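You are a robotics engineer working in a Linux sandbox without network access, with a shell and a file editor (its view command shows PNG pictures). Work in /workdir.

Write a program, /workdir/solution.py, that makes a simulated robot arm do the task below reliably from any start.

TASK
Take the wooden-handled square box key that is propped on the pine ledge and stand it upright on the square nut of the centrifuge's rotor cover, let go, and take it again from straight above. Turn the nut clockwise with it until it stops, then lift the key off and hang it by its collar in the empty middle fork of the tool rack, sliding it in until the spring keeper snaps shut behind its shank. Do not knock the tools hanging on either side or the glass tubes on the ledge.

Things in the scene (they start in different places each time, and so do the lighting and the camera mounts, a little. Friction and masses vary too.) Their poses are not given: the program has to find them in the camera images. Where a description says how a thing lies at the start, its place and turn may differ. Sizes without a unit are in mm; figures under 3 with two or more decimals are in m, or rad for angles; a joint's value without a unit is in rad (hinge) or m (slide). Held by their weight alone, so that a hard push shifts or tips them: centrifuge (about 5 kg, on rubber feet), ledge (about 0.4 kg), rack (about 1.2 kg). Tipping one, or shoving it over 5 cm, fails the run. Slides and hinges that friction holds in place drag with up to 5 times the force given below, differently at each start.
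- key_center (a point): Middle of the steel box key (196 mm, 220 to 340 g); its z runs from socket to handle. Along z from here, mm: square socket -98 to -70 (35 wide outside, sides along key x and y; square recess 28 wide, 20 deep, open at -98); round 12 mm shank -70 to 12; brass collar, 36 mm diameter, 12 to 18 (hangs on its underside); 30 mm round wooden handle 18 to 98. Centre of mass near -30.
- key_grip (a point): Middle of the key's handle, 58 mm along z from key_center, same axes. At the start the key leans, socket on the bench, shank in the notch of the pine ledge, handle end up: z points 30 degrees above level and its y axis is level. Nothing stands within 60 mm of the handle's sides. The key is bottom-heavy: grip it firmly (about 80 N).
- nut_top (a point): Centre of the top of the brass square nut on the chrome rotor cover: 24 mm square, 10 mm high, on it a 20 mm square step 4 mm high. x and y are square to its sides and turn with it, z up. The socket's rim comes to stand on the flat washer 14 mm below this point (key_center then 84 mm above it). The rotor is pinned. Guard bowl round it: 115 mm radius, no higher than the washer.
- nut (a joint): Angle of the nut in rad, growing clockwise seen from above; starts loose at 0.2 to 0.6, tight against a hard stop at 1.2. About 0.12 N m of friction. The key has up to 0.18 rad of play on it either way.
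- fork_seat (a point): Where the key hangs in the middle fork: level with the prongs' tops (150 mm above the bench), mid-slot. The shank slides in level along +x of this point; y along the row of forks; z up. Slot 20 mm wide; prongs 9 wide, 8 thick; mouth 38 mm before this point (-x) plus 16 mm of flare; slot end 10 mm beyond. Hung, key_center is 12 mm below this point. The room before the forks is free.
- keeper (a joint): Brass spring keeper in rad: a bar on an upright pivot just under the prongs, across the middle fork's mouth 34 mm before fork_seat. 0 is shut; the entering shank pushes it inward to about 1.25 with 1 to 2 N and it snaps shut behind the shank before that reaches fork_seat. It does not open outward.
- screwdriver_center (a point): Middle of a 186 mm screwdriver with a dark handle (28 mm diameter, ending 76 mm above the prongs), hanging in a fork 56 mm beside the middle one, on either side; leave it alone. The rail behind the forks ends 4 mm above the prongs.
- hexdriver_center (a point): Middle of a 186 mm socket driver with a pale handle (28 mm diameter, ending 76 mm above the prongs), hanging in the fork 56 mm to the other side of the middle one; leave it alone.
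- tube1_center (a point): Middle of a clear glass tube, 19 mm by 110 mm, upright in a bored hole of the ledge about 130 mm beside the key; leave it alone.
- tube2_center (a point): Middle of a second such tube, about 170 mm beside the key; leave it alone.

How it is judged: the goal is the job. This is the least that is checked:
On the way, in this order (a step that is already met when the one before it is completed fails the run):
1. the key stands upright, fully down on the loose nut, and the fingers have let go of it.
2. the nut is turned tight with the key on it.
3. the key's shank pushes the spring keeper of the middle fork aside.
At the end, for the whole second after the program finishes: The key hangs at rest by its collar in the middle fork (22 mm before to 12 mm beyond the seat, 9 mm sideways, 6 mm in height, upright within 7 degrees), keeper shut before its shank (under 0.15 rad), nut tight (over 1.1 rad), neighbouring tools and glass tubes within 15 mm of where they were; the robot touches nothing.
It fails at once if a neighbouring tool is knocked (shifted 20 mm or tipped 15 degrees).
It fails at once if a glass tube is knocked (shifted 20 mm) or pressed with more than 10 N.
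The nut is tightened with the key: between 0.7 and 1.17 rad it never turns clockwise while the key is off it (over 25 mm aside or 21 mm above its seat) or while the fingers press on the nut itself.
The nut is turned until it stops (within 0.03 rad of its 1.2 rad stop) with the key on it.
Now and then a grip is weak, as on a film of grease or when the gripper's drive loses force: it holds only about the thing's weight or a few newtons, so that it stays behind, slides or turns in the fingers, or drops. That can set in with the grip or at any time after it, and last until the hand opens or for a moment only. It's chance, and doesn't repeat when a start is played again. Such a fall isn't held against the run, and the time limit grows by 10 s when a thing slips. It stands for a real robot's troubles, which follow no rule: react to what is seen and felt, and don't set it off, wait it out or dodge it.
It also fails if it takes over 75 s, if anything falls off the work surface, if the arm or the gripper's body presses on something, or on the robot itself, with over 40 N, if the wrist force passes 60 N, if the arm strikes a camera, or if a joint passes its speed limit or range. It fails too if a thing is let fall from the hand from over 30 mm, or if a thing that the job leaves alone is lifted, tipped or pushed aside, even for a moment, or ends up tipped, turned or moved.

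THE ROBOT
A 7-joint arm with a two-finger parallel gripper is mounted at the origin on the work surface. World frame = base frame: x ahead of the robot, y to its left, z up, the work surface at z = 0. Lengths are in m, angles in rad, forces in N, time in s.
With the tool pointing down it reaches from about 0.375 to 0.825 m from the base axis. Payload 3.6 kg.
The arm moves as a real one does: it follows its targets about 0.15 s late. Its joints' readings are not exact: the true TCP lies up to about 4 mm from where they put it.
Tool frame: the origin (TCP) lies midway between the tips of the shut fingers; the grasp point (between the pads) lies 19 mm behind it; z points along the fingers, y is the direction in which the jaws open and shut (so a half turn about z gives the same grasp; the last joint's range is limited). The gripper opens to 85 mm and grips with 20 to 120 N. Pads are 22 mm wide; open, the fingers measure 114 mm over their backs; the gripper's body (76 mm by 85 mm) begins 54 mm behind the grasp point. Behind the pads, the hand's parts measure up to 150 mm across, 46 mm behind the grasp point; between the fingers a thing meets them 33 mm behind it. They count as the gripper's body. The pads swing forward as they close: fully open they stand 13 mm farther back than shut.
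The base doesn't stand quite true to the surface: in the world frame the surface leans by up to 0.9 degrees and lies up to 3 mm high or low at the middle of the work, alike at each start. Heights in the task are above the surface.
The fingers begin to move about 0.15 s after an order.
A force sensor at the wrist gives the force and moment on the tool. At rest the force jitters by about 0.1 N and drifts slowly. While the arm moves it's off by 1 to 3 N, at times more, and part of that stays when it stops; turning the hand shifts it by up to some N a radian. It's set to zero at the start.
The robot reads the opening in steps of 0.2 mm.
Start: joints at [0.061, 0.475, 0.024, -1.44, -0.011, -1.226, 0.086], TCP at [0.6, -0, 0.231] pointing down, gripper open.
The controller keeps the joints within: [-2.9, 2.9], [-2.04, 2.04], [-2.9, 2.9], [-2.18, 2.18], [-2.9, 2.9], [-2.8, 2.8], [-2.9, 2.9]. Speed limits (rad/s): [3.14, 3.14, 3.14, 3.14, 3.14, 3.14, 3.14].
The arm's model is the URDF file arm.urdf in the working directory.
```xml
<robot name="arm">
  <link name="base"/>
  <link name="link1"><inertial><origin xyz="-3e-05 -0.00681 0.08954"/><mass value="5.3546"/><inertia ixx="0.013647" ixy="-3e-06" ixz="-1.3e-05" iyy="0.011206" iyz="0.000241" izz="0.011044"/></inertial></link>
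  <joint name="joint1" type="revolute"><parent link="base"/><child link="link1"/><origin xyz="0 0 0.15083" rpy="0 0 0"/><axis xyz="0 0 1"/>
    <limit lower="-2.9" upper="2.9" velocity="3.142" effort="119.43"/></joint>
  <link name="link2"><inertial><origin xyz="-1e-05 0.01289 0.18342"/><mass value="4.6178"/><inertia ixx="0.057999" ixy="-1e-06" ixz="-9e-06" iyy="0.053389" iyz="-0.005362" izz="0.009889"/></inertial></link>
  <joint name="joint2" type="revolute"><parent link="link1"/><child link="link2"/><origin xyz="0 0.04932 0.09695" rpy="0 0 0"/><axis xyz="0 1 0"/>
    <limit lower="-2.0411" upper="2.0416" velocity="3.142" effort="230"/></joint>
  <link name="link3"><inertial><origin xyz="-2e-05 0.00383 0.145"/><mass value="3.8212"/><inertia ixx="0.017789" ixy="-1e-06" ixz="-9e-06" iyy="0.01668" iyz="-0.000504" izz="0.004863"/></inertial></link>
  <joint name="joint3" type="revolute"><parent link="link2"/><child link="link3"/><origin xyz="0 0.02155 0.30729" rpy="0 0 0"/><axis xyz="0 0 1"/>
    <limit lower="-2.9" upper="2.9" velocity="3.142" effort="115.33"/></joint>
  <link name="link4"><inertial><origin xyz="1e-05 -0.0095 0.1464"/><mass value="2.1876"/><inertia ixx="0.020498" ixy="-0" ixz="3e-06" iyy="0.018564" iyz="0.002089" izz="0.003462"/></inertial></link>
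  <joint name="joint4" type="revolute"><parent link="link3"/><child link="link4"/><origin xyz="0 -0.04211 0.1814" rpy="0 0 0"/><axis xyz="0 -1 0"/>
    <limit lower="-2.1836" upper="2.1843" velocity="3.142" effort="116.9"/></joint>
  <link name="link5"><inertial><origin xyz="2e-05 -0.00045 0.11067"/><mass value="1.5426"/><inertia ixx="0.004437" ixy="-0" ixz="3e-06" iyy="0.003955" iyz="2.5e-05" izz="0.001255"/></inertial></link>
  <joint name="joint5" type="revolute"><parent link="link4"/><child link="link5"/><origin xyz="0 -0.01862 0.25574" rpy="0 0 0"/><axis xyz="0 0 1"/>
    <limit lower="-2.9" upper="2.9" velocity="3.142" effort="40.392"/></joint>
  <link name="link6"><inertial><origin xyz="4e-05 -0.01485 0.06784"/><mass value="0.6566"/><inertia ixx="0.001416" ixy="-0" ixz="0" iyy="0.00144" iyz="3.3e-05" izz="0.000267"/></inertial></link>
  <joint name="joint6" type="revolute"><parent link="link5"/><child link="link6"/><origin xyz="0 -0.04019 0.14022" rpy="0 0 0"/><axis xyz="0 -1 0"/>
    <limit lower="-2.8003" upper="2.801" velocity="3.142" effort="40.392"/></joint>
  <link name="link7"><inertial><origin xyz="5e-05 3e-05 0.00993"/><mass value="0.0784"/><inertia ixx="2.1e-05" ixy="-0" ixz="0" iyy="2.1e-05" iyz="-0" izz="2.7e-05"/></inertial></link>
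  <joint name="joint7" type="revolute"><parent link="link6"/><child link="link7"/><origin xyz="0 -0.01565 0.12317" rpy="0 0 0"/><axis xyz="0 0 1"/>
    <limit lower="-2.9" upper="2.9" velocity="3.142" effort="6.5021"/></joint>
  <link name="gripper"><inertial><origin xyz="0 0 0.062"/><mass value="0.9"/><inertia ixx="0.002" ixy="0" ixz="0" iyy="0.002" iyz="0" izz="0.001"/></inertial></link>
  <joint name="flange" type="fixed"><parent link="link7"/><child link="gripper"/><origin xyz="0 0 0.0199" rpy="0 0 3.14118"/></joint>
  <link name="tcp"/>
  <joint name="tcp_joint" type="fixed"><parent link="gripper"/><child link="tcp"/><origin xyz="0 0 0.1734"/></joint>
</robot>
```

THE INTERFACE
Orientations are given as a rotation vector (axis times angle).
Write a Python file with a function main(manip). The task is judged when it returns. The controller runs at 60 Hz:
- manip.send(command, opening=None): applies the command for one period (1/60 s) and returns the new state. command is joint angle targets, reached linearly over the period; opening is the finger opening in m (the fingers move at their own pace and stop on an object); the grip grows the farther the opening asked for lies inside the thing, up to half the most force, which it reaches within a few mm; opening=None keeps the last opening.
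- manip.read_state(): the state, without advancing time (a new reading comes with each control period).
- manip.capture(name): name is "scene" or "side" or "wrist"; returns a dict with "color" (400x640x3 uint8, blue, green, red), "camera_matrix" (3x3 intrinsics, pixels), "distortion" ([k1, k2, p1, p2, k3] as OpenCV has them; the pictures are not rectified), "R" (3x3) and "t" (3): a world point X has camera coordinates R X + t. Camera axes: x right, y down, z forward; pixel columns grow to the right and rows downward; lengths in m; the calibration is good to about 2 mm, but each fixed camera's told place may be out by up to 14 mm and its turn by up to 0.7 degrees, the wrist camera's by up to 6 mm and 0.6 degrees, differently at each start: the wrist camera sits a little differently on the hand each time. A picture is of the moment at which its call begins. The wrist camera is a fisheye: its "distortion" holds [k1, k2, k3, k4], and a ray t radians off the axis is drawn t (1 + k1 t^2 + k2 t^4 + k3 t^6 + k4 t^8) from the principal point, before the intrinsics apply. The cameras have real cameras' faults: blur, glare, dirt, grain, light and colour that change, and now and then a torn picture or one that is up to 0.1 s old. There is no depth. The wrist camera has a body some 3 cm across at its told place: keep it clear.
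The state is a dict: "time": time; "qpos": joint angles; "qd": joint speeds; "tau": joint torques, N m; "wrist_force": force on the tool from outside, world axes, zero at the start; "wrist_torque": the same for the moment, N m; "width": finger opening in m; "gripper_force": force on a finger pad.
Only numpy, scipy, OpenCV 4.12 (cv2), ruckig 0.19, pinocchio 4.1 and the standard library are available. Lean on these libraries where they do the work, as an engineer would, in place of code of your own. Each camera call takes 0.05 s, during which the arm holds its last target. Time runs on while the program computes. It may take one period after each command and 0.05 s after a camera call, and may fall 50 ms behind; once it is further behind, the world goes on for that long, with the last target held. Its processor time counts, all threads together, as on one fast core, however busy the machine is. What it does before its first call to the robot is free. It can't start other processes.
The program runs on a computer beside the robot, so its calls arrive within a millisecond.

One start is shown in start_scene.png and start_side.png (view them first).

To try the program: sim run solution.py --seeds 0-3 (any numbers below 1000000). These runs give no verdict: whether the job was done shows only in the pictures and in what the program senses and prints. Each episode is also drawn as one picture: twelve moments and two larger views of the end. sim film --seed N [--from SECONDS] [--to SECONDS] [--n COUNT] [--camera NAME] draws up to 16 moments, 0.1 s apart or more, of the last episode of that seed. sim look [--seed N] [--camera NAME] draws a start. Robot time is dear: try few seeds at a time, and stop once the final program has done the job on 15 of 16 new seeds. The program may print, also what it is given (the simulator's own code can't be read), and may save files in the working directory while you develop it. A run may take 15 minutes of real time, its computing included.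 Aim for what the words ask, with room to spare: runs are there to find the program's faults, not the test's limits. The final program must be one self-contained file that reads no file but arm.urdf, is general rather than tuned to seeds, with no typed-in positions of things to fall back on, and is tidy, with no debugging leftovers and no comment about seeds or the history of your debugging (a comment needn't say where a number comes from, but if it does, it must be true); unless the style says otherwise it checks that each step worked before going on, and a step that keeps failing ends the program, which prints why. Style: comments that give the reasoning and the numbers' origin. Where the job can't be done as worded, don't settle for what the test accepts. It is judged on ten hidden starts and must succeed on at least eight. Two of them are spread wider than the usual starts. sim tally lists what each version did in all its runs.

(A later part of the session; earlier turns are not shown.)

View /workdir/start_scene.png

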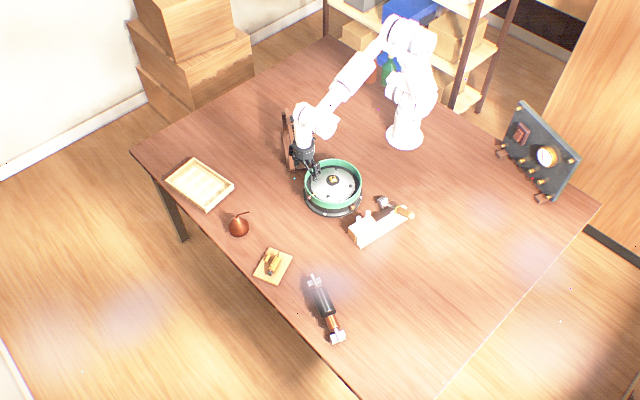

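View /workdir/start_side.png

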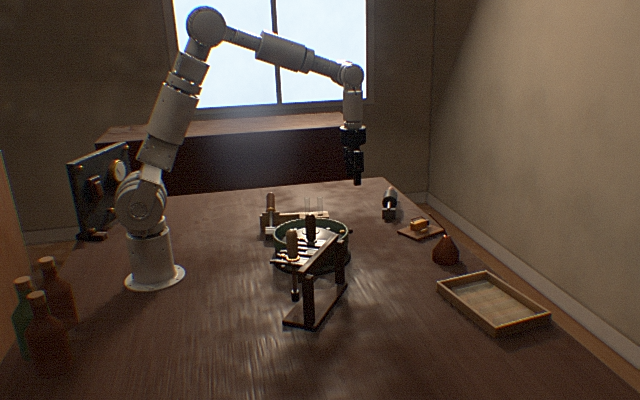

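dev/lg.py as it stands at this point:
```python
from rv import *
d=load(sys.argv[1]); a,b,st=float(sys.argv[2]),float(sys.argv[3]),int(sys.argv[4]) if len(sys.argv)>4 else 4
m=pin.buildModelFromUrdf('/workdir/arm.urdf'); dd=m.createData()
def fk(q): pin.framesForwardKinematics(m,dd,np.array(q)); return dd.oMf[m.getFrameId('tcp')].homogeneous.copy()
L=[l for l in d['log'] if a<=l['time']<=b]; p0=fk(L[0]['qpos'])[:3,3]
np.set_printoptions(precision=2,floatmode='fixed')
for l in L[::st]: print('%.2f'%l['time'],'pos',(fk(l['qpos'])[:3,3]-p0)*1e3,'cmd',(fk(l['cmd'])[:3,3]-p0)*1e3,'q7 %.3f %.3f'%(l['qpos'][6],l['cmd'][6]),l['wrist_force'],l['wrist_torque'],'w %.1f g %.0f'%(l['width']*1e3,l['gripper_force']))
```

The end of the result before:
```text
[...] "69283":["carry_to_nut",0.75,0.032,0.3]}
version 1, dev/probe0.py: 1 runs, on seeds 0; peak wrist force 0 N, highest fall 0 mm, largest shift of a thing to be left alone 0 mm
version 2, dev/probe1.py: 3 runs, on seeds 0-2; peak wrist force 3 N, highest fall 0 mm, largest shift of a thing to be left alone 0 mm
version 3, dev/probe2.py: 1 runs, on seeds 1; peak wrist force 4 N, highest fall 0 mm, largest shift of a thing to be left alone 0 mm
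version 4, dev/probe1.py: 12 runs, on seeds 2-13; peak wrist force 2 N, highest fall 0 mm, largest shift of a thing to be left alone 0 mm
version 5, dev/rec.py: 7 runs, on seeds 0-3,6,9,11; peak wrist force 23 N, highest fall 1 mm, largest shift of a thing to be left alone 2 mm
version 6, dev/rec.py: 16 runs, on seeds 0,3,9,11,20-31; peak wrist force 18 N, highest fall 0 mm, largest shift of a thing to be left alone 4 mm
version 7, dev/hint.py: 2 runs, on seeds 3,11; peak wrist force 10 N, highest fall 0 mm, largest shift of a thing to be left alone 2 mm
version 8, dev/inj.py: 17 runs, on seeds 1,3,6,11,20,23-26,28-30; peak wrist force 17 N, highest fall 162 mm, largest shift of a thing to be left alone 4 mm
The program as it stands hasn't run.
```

```bash
cd /workdir && cat -n solution.py | sed -n 754,858p; cat -n solution.py | sed -n '1100,$p'
```

```bash
cd /workdir && cd dev && python3 lg.py 69283 26 34 8; cat rv.py
```

```text
   754	class Job:
   755	    def __init__(self, manip, model):
   756	        self.manip, self.arm, self.scene = manip, Arm(manip, model), Scene()
   757	        shot = manip.capture("wrist")
   758	        self.told_mount = inv(self.arm.pose) @ inv(frame(shot["R"], shot["t"]))
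   759	        self.rack = self.nut = self.ledge = None    # poses of fork_seat, nut_top and the ledge
   760	        self.key = None                             # the key's pose when it is at rest
   761	        self.held = None                            # and in the tool frame when it is gripped
   762	        self.seated = self.tight = self.fallen = False
   763	
   764	    def say(self, text):
   765	        print(f"{self.arm.state['time']:5.1f} s  {text}")
   766	
   767	    # ------------------------------------------------------------ looking
   768	
   769	    def look(self):
   770	        self.arm.settle()
   771	        shots = [self.manip.capture("wrist") for _ in range(3)]
   772	        return View(shots, self.told_mount, self.arm.state["width"])
   773	
   774	    def look_down(self, x, y, yaw, height=CLEAR, crossing=CLEAR):
   775	        """Takes a picture with the camera over (x, y), or as near as it gets, and the TCP at height."""
   776	        for pull in (0, 0.05, 0.1, 0.15):
   777	            point = np.array([x, y, 0])
   778	            point -= pull * unit(point) * np.sign(np.hypot(x, y) - 0.6)
   779	            R = tool_pose(point, yaw)[:3, :3]
   780	            route = self.arm.route([frame(R, np.r_[(point - R @ self.told_mount[:3, 3])[:2], height])], crossing)
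   781	            if route:
   782	                break
   783	        self.arm.follow(route)
   784	        return self.look()
   785	
   786	    def spot(self, name, shape, rest, yaws, vantages, yaw_for):
   787	        """Finds a thing that stands on the bench. It counts as found once a picture from straight
   788	        above it, searched afresh, puts it where the picture before did."""
   789	        for vantage in vantages:
   790	            view = vantage if isinstance(vantage, View) else self.look_down(*vantage)
   791	            body, _ = self.scene.find([view], shape, [rest], yaws, view.told[:2, 3], 0.4 if len(yaws) == 1 else 0.24,
   792	                                      ON_BENCH)
   793	            for _ in range(2):
   794	                before = body.pose
   795	                views = [view, self.look_down(*before[:2, 3], yaw_for(before))]
   796	                view = views[-1]
   797	                body, merit = self.scene.find([view], shape, [rest], yaws, before[:2, 3], 0.15, ON_BENCH)
   798	                self.say(f"{name} {body.pose[:3, 3]} merit {merit:.2f} support {body.support:.2f} gap {gap(body.pose, before):.3f}")
   799	                if gap(body.pose, before) < 0.02 and merit > 1.05:
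   800	                    return body, views
   801	        raise Failed(f"could not find the {name}")
   802	
   803	    def survey(self):
   804	        """Finds the rack and the nut. Seeing the round bowl from two heights, and with the hand
   805	        turned by 2 rad, also shows how the camera really sits on the hand."""
   806	        scene = self.scene
   807	        rack, views = self.spot("rack", RACK, shift(z=FORK_HEIGHT), np.arange(-2.1, 1.6, 0.06),
   808	                                [RIGHT, MIDDLE, LEFT], lambda pose: heading(pose[:3, 0]))
   809	        scene.fit(views[-1:], rack, 2, calibrate=True)
   810	        bowl, views = self.spot("centrifuge", BOWL, shift(z=NUT_HEIGHT), [0.0],
   811	                                [views[-1], MIDDLE, LEFT], lambda pose: 0.3)
   812	        scene.fit(views[-1:], bowl, 2, calibrate=True)
   813	        square = 0
   814	        for count, (yaw, height) in enumerate([(0.3, 0.15), (-1.7, 0.17), (-0.7, 0.14)], 1):
   815	            view = self.look_down(*bowl.pose[:2, 3], yaw, height, crossing=0)
   816	            scene.fit([view], bowl, 8, calibrate=True)
   817	            square += scene.square_turn(view, apply(bowl.pose, (0, 0, -0.005)))
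   818	            if count > 1 and abs(square) > 0.3 * count:
   819	                break
   820	        else:
   821	            raise Failed("could not make out the nut's sides")
   822	        self.rack = rack.pose
   823	        self.nut = bowl.pose @ turn(z=np.angle(square) / 4 - heading(bowl.pose[:3, 0]))
   824	        self.say(f"found the rack and the nut {self.nut[:3, 3]} {abs(square):.2f} {bowl.support:.2f} mount {difference(scene.mount, np.eye(4)) * 1e3}")
   825	
   826	    def sight_key(self, views, centre, half):
   827	        """The likeliest pose of the leaning or lying key near centre, and its merit."""
   828	        find = functools.partial(self.scene.find, views, KEY)
   829	        if not self.fallen:
   830	            return find([leaning(30)], ALL_ROUND, centre, half, ON_BENCH)
   831	        flat, merit = find([leaning(0)], ALL_ROUND, centre, half, LYING)
   832	        # Unless it is flat on the bench, it is up against or on top of the ledge or the centrifuge.
   833	        props = [(apply(self.ledge, (0, -0.06, 0)), 0.13, [leaning(a) for a in (-20, 17, 32)] + [leaning(0, 0.072)]),
   834	                 (self.nut[:3, 3], 0.18, [leaning(a) for a in (-45, -28, 25, 45)]
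   835	                  + [leaning(a, 0.1) for a in (-20, 0, 20, 40)])]
   836	        found = [(flat, merit)]
   837	        for place, size, rests in props:
   838	            if abs(place - np.r_[centre[:2], place[2]]).max() < half + size:
   839	                key, merit = find(rests, ALL_ROUND, *((centre, half) if half < size else (place, size)), PROPPED)
   840	                if np.linalg.norm((key.pose[:3, 3] - place)[:2]) < size + 0.03:
   841	                    key, merit = self.pin_down(views, key) if len(views) > 1 else (key, merit)
   842	                    found.append((key, merit - 0.1))    # its many more poses make a chance match likelier
   843	        return max(found, key=lambda f: f[1])
   844	
   845	    def pin_down(self, views, key):
   846	        """Settles a propped key's height, slope and roll, which the first search only samples."""
   847	        axis, middle = key.pose[:3, 2], key.pose[:3, 3]
   848	        pitch = np.degrees(np.arcsin(axis[2]))
   849	        rests = [leaning(a, z) for a in pitch + np.array([-16, -8, 0, 8, 16])
   850	                 for z in middle[2] + np.arange(-3, 4) * 0.012 if z > leaning(a)[2, 3] - 0.01]
   851	        (pose, score), = self.scene.search(views, KEY, rests or [leaning(0)],
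   852	                                           heading(axis) + np.arange(-2, 3) * 0.07, middle, 0.04, 1)
   853	        rolls = [self.scene.fit(views, Body(KEY, pose @ turn(z=a), PROPPED), 3) for a in np.arange(4) * np.pi / 8]
   854	        key = max(rolls, key=lambda body: body.support)
   855	        return key, key.support + score
   856	
   857	    def confirm_key(self, view, key):
   858	        """Looks again from where the key would be grasped, until two looks agree."""
  1100	            arm.line(start, 0.08, stop=lambda: arm.wrench[2] > 8)
  1101	            arm.wait(0.15)
  1102	            self.key = start @ self.held
  1103	            arm.release(NARROW)
  1104	            raise Retry("the key did not come up with the hand")
  1105	        self.seated = False
  1106	
  1107	    # ------------------------------------------------------------ the nut
  1108	
  1109	    def carry_to_nut(self):
  1110	        """Brings the socket to 20 mm over the nut, in the handiest of its four fitting turns."""
  1111	        arm = self.arm
  1112	        seats = [self.nut @ turn(z=k * np.pi / 2) @ SEATED for k in range(4)]
  1113	        seats = [seat for seat in seats if self.clearance(seat @ inv(self.held), OPEN) > 0.005]
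  1114	        # The socket crosses 140 mm up, over the tubes and the nut, or over the tools if near them.
  1115	        reach = (inv(self.held)[2, 3] + 0.098)
  1116	        near_rack = np.linalg.norm((arm.target @ self.held - self.rack)[:2, 3]) < 0.24
  1117	        index = arm.travel([seat @ shift(z=0.034) @ inv(self.held) for seat in seats],
  1118	                           max(CLEAR + 0.02, reach + (0.25 if near_rack else 0.135)),
  1119	                           after=lambda T: [shift(z=-0.04) @ T, shift(z=0.05) @ T], accel=1.5)
  1120	        return inv(self.nut) @ seats[index]
  1121	
  1122	    def stand(self):
  1123	        """Stands the key on the nut and lets go."""
  1124	        arm = self.arm
  1125	        on_nut, nut, aim = self.carry_to_nut(), self.nut, np.zeros(2)
  1126	        for attempt in range(8):
  1127	            view = self.look()
  1128	            key = self.see_held(view, SLIPPED if self.fallen and not attempt else IN_HAND)
  1129	            nut = self.scene.fit([view], Body(BOWL, nut, SEEN_BEFORE), 5, [key]).pose
  1130	            seat = nut @ on_nut
  1131	            off = inv(seat) @ arm.pose @ self.held
  1132	            self.say(f"hover {off[:3, 3] * 1e3} nut {difference(nut, self.nut) * 1e3}")
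  1133	            if not arm.firm and gap(off, np.eye(4)) < 0.006:
  1134	                break   # it has slid through a weak grip onto the nut
  1135	            if gap(off, shift(z=off[2, 3])) > 0.012 or off[2, 3] < 0.015:
  1136	                on_nut = self.carry_to_nut()
  1137	                continue
  1138	            arm.line(seat @ shift(*aim, 0.018) @ inv(self.held))
  1139	            arm.settle()
  1140	            arm.tare()
  1141	            touched = arm.press(-seat[:3, 2], 0.025, 4)
  1142	            off = inv(seat) @ arm.pose @ self.held
  1143	            wrench = arm.feel()
  1144	            moment = seat[:3, :3].T @ arm.moment_about(apply(arm.pose @ self.held, (0, 0, -0.098)), wrench)
  1145	            contact = np.array([-moment[1], moment[0]]) / max(wrench[2], 1)
  1146	            self.say(f"touch {touched} {off[:3, 3] * 1e3} contact {contact * 1e3} {wrench}")
  1147	            # The nut's shoulder and top would hold the rim 10 and 14 mm above the washer.
  1148	            if touched and arm.firm and off[2, 3] < 0.006:
  1149	                break
  1150	            if touched and arm.firm:
  1151	                # The rim is pushed on the side that overlaps the nut: that is the way to go.
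  1152	                aim += 0.0028 * unit(contact)
  1153	                arm.line(seat @ shift(*aim, 0.022) @ inv(self.held))
  1154	        else:
  1155	            raise Failed("the socket would not go onto the nut")
  1156	        arm.servo(arm.pose)
  1157	        arm.release(OPEN)
  1158	        self.key, self.seated, self.held = seat, True, None
  1159	        self.say("the key stands on the nut")
  1160	
  1161	    def twist(self, angle, stop):
  1162	        """Turns the hand by angle, clockwise from above, or until stop(). Meanwhile it gives way
  1163	        to the nut, and keeps the socket down with 2 N. Side loads are read from the moments, as
  1164	        the force readings shift by some N while the hand turns."""
  1165	        arm = self.arm
  1166	        T, lever = arm.target, 0.33     # from the sensor down to the socket
  1167	        for turned in np.linspace(0, angle, int(abs(angle) / 0.6 * RATE) + 1):
  1168	            w = arm.wrench
  1169	            load = np.array([-w[4] / lever, w[3] / lever, w[2] - 2])
  1170	            T[:3, 3] += np.clip(load * (1.5 * MM, 1.5 * MM, 0.5 * MM), -0.008, 0.008) / RATE
  1171	            arm.servo(T @ turn(z=turned))
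  1172	            if stop():
  1173	                break
  1174	
  1175	    def tighten(self):
  1176	        """The nut has at most 1 rad to go and the key 0.36 of play. Friction takes at most
  1177	        0.6 N m, so more than that, lasting, is the stop."""
  1178	        arm = self.arm
  1179	        self.twist(1.7, lambda: arm.wrench[5] > 0.9 or not arm.firm)
  1180	        at_stop, sound = arm.pose @ self.held, arm.firm
  1181	        arm.wait(0.25)
  1182	        torque = arm.feel()[5]
  1183	        self.say(f"torque {arm.feel()}")
  1184	        self.tight = sound and torque > 0.75
  1185	        # Turning back by less than the play unloads the socket and leaves the nut alone.
  1186	        arm.servo(arm.pose)
  1187	        if torque > 0.2:
  1188	            self.twist(-0.2, lambda: False)
  1189	            arm.wait(0.2)
  1190	        if not self.tight:
  1191	            self.key = arm.pose @ self.held
  1192	            arm.release(OPEN)
  1193	            raise Retry("the handle turned in the fingers")
  1194	        self.nut = self.nut @ turn(z=heading((inv(self.nut) @ at_stop)[:3, 0]) + 0.18)
  1195	        self.say(f"the nut is tight ({torque:.1f} N m against its stop)")
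  1196	
  1197	    # ------------------------------------------------------------ the rack
  1198	
  1199	    def hang(self):
  1200	        """Slides the key into the middle fork, collar 18 mm over the prongs, and sets it down."""
  1201	        arm = self.arm
  1202	        seat, lift = self.rack, 0.018
  1203	
  1204	        def place(x, z):
  1205	            # The jaws lie along the slot, so only the fingers' width passes between the tools.
  1206	            return seat @ shift(x, 0, z - 0.012) @ turn(z=-np.pi / 2 - heading(inv(self.held)[:3, 0])) @ inv(self.held)
  1207	
  1208	        x, y, _ = apply(inv(seat), (arm.target @ self.held)[:3, 3])
  1209	        if not (x > -0.06 and abs(y) < 0.02):
  1210	            # The way there leads round the rack's end, socket 30 mm over the nut's top.
  1211	            via = [apply(seat, (-0.1, np.clip(y, -0.18, 0.18), 0))] if x > -0.08 else []
  1212	            arm.travel([place(-0.085, lift)], NUT_HEIGHT + 0.03 + 0.098 + inv(self.held)[2, 3], via, accel=1.5)
  1213	            x = -0.085
  1214	        for _ in range(3):
  1215	            view = self.look()
  1216	            key = self.see_held(view)
  1217	            seat = self.scene.fit([view], Body(RACK, seat, SEEN_BEFORE), 3, [key]).pose
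  1218	            self.say(f"rack {difference(seat, self.rack) * 1e3}")
  1219	            arm.line(place(x, lift))
  1220	            arm.wait(0.15)
  1221	            arm.tare()
  1222	            pushes = []
  1223	
  1224	            def blocked():
  1225	                # The moment gives the push on the shank, 0.25 m under the sensor, with less
  1226	                # noise than the force does. The keeper needs up to 2 N; the light rack bears little more.
  1227	                pushes.append(arm.wrench[3:] @ seat[:3, 1] / 0.25)
  1228	                return np.mean(pushes[-4:]) > 4.5 or np.linalg.norm(arm.wrench[:3]) > 10 or not arm.holding
  1229	
  1230	            entered = arm.line(place(0, lift), 0.08, blocked)
  1231	            for _ in range(20):
  1232	                arm.wait(0)
  1233	                blocked()
  1234	            self.say(f"entered {entered} peak {max(pushes):.2f} end {np.mean(pushes[-5:]):.2f}")
  1235	            if not arm.holding:
  1236	                raise Dropped("the key fell from the hand")
  1237	            now = apply(inv(seat), (arm.pose @ self.held)[:3, 3])[0]
  1238	            if entered or now > -0.006:
  1239	                break
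  1240	            x = max(now - 0.02, x)
  1241	            arm.line(place(x, lift))
  1242	        else:
  1243	            raise Failed("the shank would not go into the fork")
  1244	        if np.mean(pushes[-5:]) > 0.7:
  1245	            # The keeper has not yet let go of the shank: go on until it does or the slot ends.
  1246	            for _ in range(25):
  1247	                arm.servo(shift(*seat[:3, 0] * 0.2 * MM) @ arm.target)
  1248	                if blocked() or np.mean(pushes[-4:]) < 0.4:
  1249	                    break
  1250	        arm.line(shift(z=0.007 - lift) @ arm.target, 0.05, stop=lambda: arm.wrench[2] > 4)
  1251	        arm.press(-UP, 0.022, 2.5)
  1252	        arm.servo(arm.pose)
  1253	        self.rack, self.key = seat, arm.pose @ self.held
  1254	        self.say(f"down {(inv(seat) @ self.key)[:3, 3] * 1e3}")
  1255	        self.key = seat @ shift(z=-0.012) @ turn(z=heading((inv(seat) @ self.key)[:3, 0]))
  1256	        arm.release(NARROW)
  1257	        arm.line(shift(z=CLEAR + 0.02 - arm.target[2, 3]) @ arm.target)
  1258	
  1259	    def hangs_well(self):
  1260	        """Looks into the fork from the front: is the key at the seat, and the keeper shut?"""
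  1261	        view = self.look_down(*apply(self.rack, (-0.09, 0, 0))[:2], heading(self.rack[:3, 0]), CLEAR + 0.02)
  1262	        key = Body(KEY, self.key, (0.005, 0.003, 0.002, 0.02, 0.02, 0.2))
  1263	        rack = self.scene.fit([view], Body(RACK, self.rack, SEEN_BEFORE), 3, [key])
  1264	        self.scene.fit([view], key, 5, [rack])
  1265	        self.key, self.held = key.pose, None
  1266	        off = (inv(rack.pose) @ key.pose)[:3, 3]
  1267	        self.say(f"hung {key.support:.2f} {off * 1e3} rack {rack.support:.2f}")
  1268	        if key.support < 0.25:
  1269	            raise Dropped("the key is not in the fork")
  1270	        return off[0] > -0.012
  1271	
  1272	    # ------------------------------------------------------------ the whole job
  1273	
  1274	    def advance(self):
  1275	        """Takes the key from wherever it rests to its next resting place. True when all is done."""
  1276	        if not upright(self.key):
  1277	            self.pick()
  1278	            self.stand()
  1279	            return False
  1280	        self.take_from_above()
  1281	        if self.seated and not self.tight:
  1282	            self.tighten()
  1283	        self.lift_off()
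  1284	        if not self.tight:
  1285	            self.stand()
  1286	            return False
  1287	        self.hang()
  1288	        return self.hangs_well()
  1289	
  1290	    def run(self):
  1291	        self.survey()
  1292	        self.find_key([LEFT, (0.55, 0.25, -0.6), MIDDLE, RIGHT])
  1293	        self.ledge = shift(*self.key[:2, 3]) @ turn(z=heading(self.key[:3, 2]))
  1294	        prepare = None
  1295	        for _ in range(8):
  1296	            try:
  1297	                if prepare:
  1298	                    prepare()
  1299	                prepare = None
  1300	                if self.advance():
  1301	                    self.say("done: the key hangs in the middle fork")
  1302	                    return
  1303	            except Retry as trouble:
  1304	                self.say(f"{trouble}; taking it again")
  1305	                prepare = None if upright(self.key) else self.refind_key
  1306	            except Dropped as trouble:
  1307	                self.say(f"{trouble}; looking for it")
  1308	                prepare = self.find_fallen_key
  1309	        raise Failed("the key keeps slipping")
  1310	
  1311	
  1312	def main(manip):
  1313	    model = pin.buildModelFromUrdf("arm.urdf")
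  1314	    try:
  1315	        Job(manip, model).run()
  1316	    except Failed as reason:
  1317	        print("Stopped:", reason)
```

```text
26.01 pos [0.00 0.00 0.00] cmd [10.47 -4.74  1.45] q7 1.946 2.217 [-3.44 -8.90 -1.12] [ 0.01 -0.08 -0.02] w 64.9 g 0
26.14 pos [ 9.83 -8.73  0.16] cmd [ 17.27 -11.07   1.19] q7 2.185 2.375 [-2.81 -7.86 -0.16] [ 0.02 -0.07  0.01] w 64.9 g 0
26.27 pos [ 18.81 -13.74   0.90] cmd [ 20.65 -14.21 -12.83] q7 2.346 2.437 [-4.61 -7.95  1.43] [ 0.03 -0.06  0.02] w 64.9 g 0
26.41 pos [ 22.46 -13.44 -13.50] cmd [ 21.43 -14.93 -54.26] q7 2.415 2.406 [-5.27 -6.55  2.06] [ 0.04 -0.04  0.05] w 64.9 g 0
26.54 pos [ 22.66 -12.76 -52.06] cmd [  21.44  -14.93 -107.90] q7 2.399 2.335 [-6.09 -7.43 -0.41] [ 0.05 -0.03  0.05] w 64.9 g 0
26.68 pos [  22.53  -11.35 -102.35] cmd [  21.44  -14.93 -148.07] q7 2.339 2.277 [-3.45 -6.39 -1.02] [ 0.06 -0.03  0.04] w 64.9 g 0
26.81 pos [  21.84  -11.42 -141.53] cmd [  21.44  -14.93 -160.76] q7 2.284 2.257 [-6.79 -7.79 -2.33] [ 0.07 -0.02  0.05] w 64.9 g 0
26.94 pos [  21.94  -13.10 -157.18] cmd [  21.44  -14.93 -160.91] q7 2.261 2.257 [-5.50 -7.28 -0.56] [ 0.07 -0.04  0.05] w 64.9 g 0
27.07 pos [  22.19  -14.98 -159.69] cmd [  21.44  -14.93 -160.91] q7 2.257 2.257 [-5.36 -6.88  0.30] [ 0.06 -0.02  0.04] w 64.9 g 0
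28.43 pos [  21.43  -14.89 -160.89] cmd [  21.44  -14.93 -160.91] q7 2.257 2.257 [-5.15 -7.18  0.21] [ 0.06 -0.02  0.04] w 64.9 g 0
28.56 pos [  21.41  -14.89 -160.90] cmd [  21.44  -14.92 -162.14] q7 2.257 2.255 [-5.28 -7.20  0.28] [ 0.07 -0.01  0.04] w 64.9 g 0
28.69 pos [  21.74  -14.54 -163.63] cmd [  21.45  -14.66 -181.64] q7 2.252 2.220 [-5.14 -6.67  1.36] [ 0.06 -0.04  0.05] w 64.9 g 0
28.82 pos [  21.56  -12.67 -182.27] cmd [  21.47  -14.22 -214.06] q7 2.217 2.159 [-3.15 -8.29  0.99] [ 0.07 -0.02  0.05] w 64.9 g 0
28.96 pos [  20.68  -10.62 -210.83] cmd [  21.48  -14.00 -230.56] q7 2.166 2.128 [-5.36 -5.61  0.27] [ 0.07 -0.01  0.05] w 64.9 g 0
29.09 pos [  20.48  -11.89 -227.23] cmd [  21.48  -13.99 -231.10] q7 2.136 2.126 [-5.63 -7.70 -0.89] [ 0.05 -0.01  0.04] w 64.9 g 0
29.23 pos [  21.22  -12.94 -230.33] cmd [  21.48  -13.99 -231.10] q7 2.128 2.126 [-5.38 -7.38  0.11] [ 0.04 -0.01  0.05] w 64.9 g 0
29.36 pos [  21.55  -13.56 -230.65] cmd [  21.48  -13.99 -231.10] q7 2.127 2.126 [-4.99 -7.46 -0.02] [ 0.05 -0.02  0.05] w 59.3 g 0
29.49 pos [  21.62  -13.96 -230.74] cmd [  21.48  -13.99 -231.10] q7 2.127 2.126 [-5.03 -7.29 -0.06] [ 0.06 -0.02  0.06] w 39.4 g 0
29.62 pos [  21.61  -14.17 -230.84] cmd [  21.48  -13.99 -231.10] q7 2.126 2.126 [-5.03 -7.21 -0.04] [ 0.07 -0.01  0.06] w 19.1 g 0
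29.76 pos [  21.77  -14.43 -230.79] cmd [  21.48  -13.99 -231.10] q7 2.129 2.126 [-5.13 -6.93  2.55] [ 0.12 -0.06 -0.01] w 9.8 g 59
29.89 pos [  21.75  -14.42 -230.80] cmd [  21.48  -13.99 -231.10] q7 2.128 2.126 [-5.06 -7.34  2.87] [ 0.08 -0.03 -0.04] w 9.8 g 59
30.02 pos [  21.67  -14.41 -230.89] cmd [  21.48  -13.99 -231.10] q7 2.127 2.126 [-5.57 -6.88 -0.44] [ 0.05 -0.02  0.05] w 13.5 g 0
30.16 pos [  21.56  -14.33 -231.02] cmd [  21.48  -13.99 -231.10] q7 2.127 2.126 [-5.17 -7.17 -0.08] [ 0.06 -0.02  0.06] w 33.1 g 0
30.29 pos [  21.56  -14.36 -231.03] cmd [  21.48  -14.00 -230.56] q7 2.127 2.128 [-5.24 -7.19  0.08] [ 0.06 -0.01  0.05] w 52.9 g 0
30.43 pos [  21.13  -15.05 -230.85] cmd [  21.47  -14.22 -214.06] q7 2.130 2.159 [-5.51 -7.63 -0.51] [ 0.04 -0.04  0.04] w 64.9 g 0
30.56 pos [  19.01  -17.39 -216.53] cmd [  21.45  -14.66 -181.64] q7 2.162 2.220 [-5.85 -8.61 -0.69] [ 0.06 -0.03  0.04] w 64.9 g 0
30.69 pos [  20.10  -18.79 -188.08] cmd [  21.44  -14.92 -162.14] q7 2.213 2.255 [-5.58 -8.26 -0.57] [ 0.05 -0.03  0.05] w 64.9 g 0
30.82 pos [  20.60  -18.78 -169.12] cmd [  21.44  -14.94 -160.45] q7 2.246 2.258 [-5.05 -7.96  1.56] [ 0.06 -0.03  0.04] w 64.9 g 0
30.96 pos [  20.50  -17.73 -162.23] cmd [  21.44  -14.94 -144.48] q7 2.258 2.282 [-5.74 -7.06 -1.13] [ 0.06 -0.03  0.04] w 59.3 g 0
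31.09 pos [  20.53  -16.82 -144.14] cmd [  21.44  -14.93 -101.37] q7 2.286 2.345 [-5.97 -8.15 -1.42] [ 0.06 -0.04  0.03] w 50.0 g 0
31.23 pos [  21.07  -16.16 -103.98] cmd [ 21.43 -14.93 -47.84] q7 2.343 2.414 [-4.55 -5.63 -2.90] [ 0.05 -0.02  0.06] w 50.0 g 0
31.36 pos [ 21.61 -15.08 -53.70] cmd [ 20.75 -14.82  -9.48] q7 2.404 2.434 [-1.77 -7.21 -0.13] [ 0.04 -0.03  0.05] w 50.0 g 0
31.49 pos [ 19.98 -10.60 -16.07] cmd [ 18.24 -14.41   1.38] q7 2.420 2.360 [-6.41 -5.65  1.56] [0.19 0.00 0.04] w 50.0 g 0
31.62 pos [ 17.01 -10.66  -2.28] cmd [ 13.46 -13.62   1.45] q7 2.351 2.192 [-3.49 -7.60 -1.19] [ 0.06 -0.04  0.04] w 50.0 g 0
31.76 pos [ 13.42 -10.29  -0.47] cmd [  6.62 -12.50   1.46] q7 2.191 1.944 [-3.09 -7.76  0.83] [ 0.04 -0.08  0.01] w 50.0 g 0
31.89 pos [ 7.85 -9.62  0.12] cmd [ -1.57 -11.15   1.46] q7 1.953 1.641 [-1.99 -8.90 -0.05] [ 0.02 -0.08 -0.03] w 50.0 g 0
32.02 pos [  1.27 -11.97   0.96] cmd [-10.15  -9.74   1.46] q7 1.660 1.324 [-1.12 -6.18 -2.39] [ 0.01 -0.10 -0.04] w 50.0 g 0
32.16 pos [ -7.25 -11.10   1.14] cmd [-18.09  -8.44   1.46] q7 1.350 1.041 [ 2.09 -5.21 -0.91] [-0.02 -0.09 -0.05] w 50.0 g 0
32.29 pos [-15.16  -9.73   1.63] cmd [-24.46  -7.39   1.46] q7 1.071 0.826 [-0.10 -4.87  0.71] [-0.02 -0.06 -0.04] w 50.0 g 0
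32.42 pos [-21.62  -8.21   2.31] cmd [-28.69  -6.70   1.46] q7 0.854 0.693 [ 1.21 -1.02  0.88] [-0.00 -0.02 -0.04] w 50.0 g 0
32.56 pos [-26.16  -6.38   2.87] cmd [-30.68  -6.38   1.46] q7 0.714 0.633 [ 1.49 -1.39 -1.16] [-0.00  0.01 -0.02] w 50.0 g 0
32.69 pos [-29.72  -2.26   3.15] cmd [-31.05  -6.31   1.46] q7 0.645 0.622 [0.54 0.24 0.48] [ 0.12  0.06 -0.02] w 50.0 g 0
32.83 pos [-30.64  -3.67   2.57] cmd [-31.05  -6.31   1.46] q7 0.625 0.622 [ 1.23 -1.11  0.17] [ 0.01  0.00 -0.02] w 50.0 g 0
32.96 pos [-30.84  -4.98   1.88] cmd [-31.05  -6.31   1.46] q7 0.622 0.622 [ 1.00 -1.05  0.43] [ 0.02  0.02 -0.01] w 50.0 g 0
33.09 pos [-30.87  -5.85   1.59] cmd [-31.05  -6.31   1.46] q7 0.621 0.622 [ 0.64 -1.13  0.35] [ 0.00  0.01 -0.02] w 50.0 g 0
import sys,pickle,glob,time,numpy as np,cv2; sys.path.insert(0,'/workdir')
from solution import *
import solution as S
np.set_printoptions(precision=3,suppress=True,linewidth=200)
def load(i): return pickle.load(open(f'/workdir/data/r_{i}.pkl','rb'))
def mkview(v): return View(v['shots'],v['mount'],v['width'])
SH={'key':KEY,'rack':RACK,'bowl':BOWL}
def pix(view,f):
    sc=Scene(); sc.mount=f['mount']; view.slack=f['slack']; b=Body(None,f['pose'],f['spread'],f['held'])
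    b.shape=SH[f['name']]; return view.pixels(apply(sc.parent(view,b)@b.pose,sc.measure(Sighting(view,b),0,4).points))
def tile(view,uvs,txt,size=480,full=False):
    uv=np.vstack(uvs) if len(uvs) else np.zeros((0,2))
    if len(uv)<3 or full: c=np.array([320,200]);h=200
    else: c=(uv.min(0)+uv.max(0))/2; h=np.ptp(uv,axis=0).max()/2+14
    k=size/2/h; M=np.array([[k,0,size/2-k*c[0]],[0,k,size/2-k*c[1]]]); im=cv2.warpAffine(view.image,M,(size,size),flags=cv2.INTER_CUBIC)
    im=(np.clip(im/np.percentile(im,99),0,1)**.8*255).astype(np.uint8)
    for u,col in zip(uvs,[(0,255,0),(255,0,255),(0,255,255),(255,255,0)]):
        for a in u: cv2.circle(im,tuple(np.rint((M@np.r_[a,1])*8).astype(int)),6,col,-1,cv2.LINE_AA,3)
    cv2.putText(im,txt,(4,16),0,.5,(0,0,0),3);cv2.putText(im,txt,(4,16),0,.5,(0,255,255),1); return im
def sheet(ims,cols=4,out='/workdir/pics/m.png'):
    ims=list(ims)
    while len(ims)%cols: ims.append(ims[0]*0)
    cv2.imwrite(out,np.vstack([np.hstack(ims[i:i+cols]) for i in range(0,len(ims),cols)]))
def tiles(i,idx=None,size=480,full=False):
    d=load(i); ims=[]
    for k,v in enumerate(d['views']):
        if idx is not None and k not in idx: continue
        view=mkview(v); last={}
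        for f in d['fits']:
            if f['view']==k and (f['name'] not in last or f['cal'] or f['support']>last[f['name']]['support']): last[f['name']]=f
        ims.append(tile(view,[pix(view,f) for f in last.values()],f"{i}#{k} {v['time']:.1f}s "+' '.join(f"{n} {f['support']:.2f}" for n,f in last.items()),size,full))
    return ims
if __name__=='__main__':
    idx=eval(sys.argv[2]) if len(sys.argv)>2 else None
    sheet([t for i in sys.argv[1].split(',') for t in tiles(i,idx,full=len(sys.argv)>3)])
```

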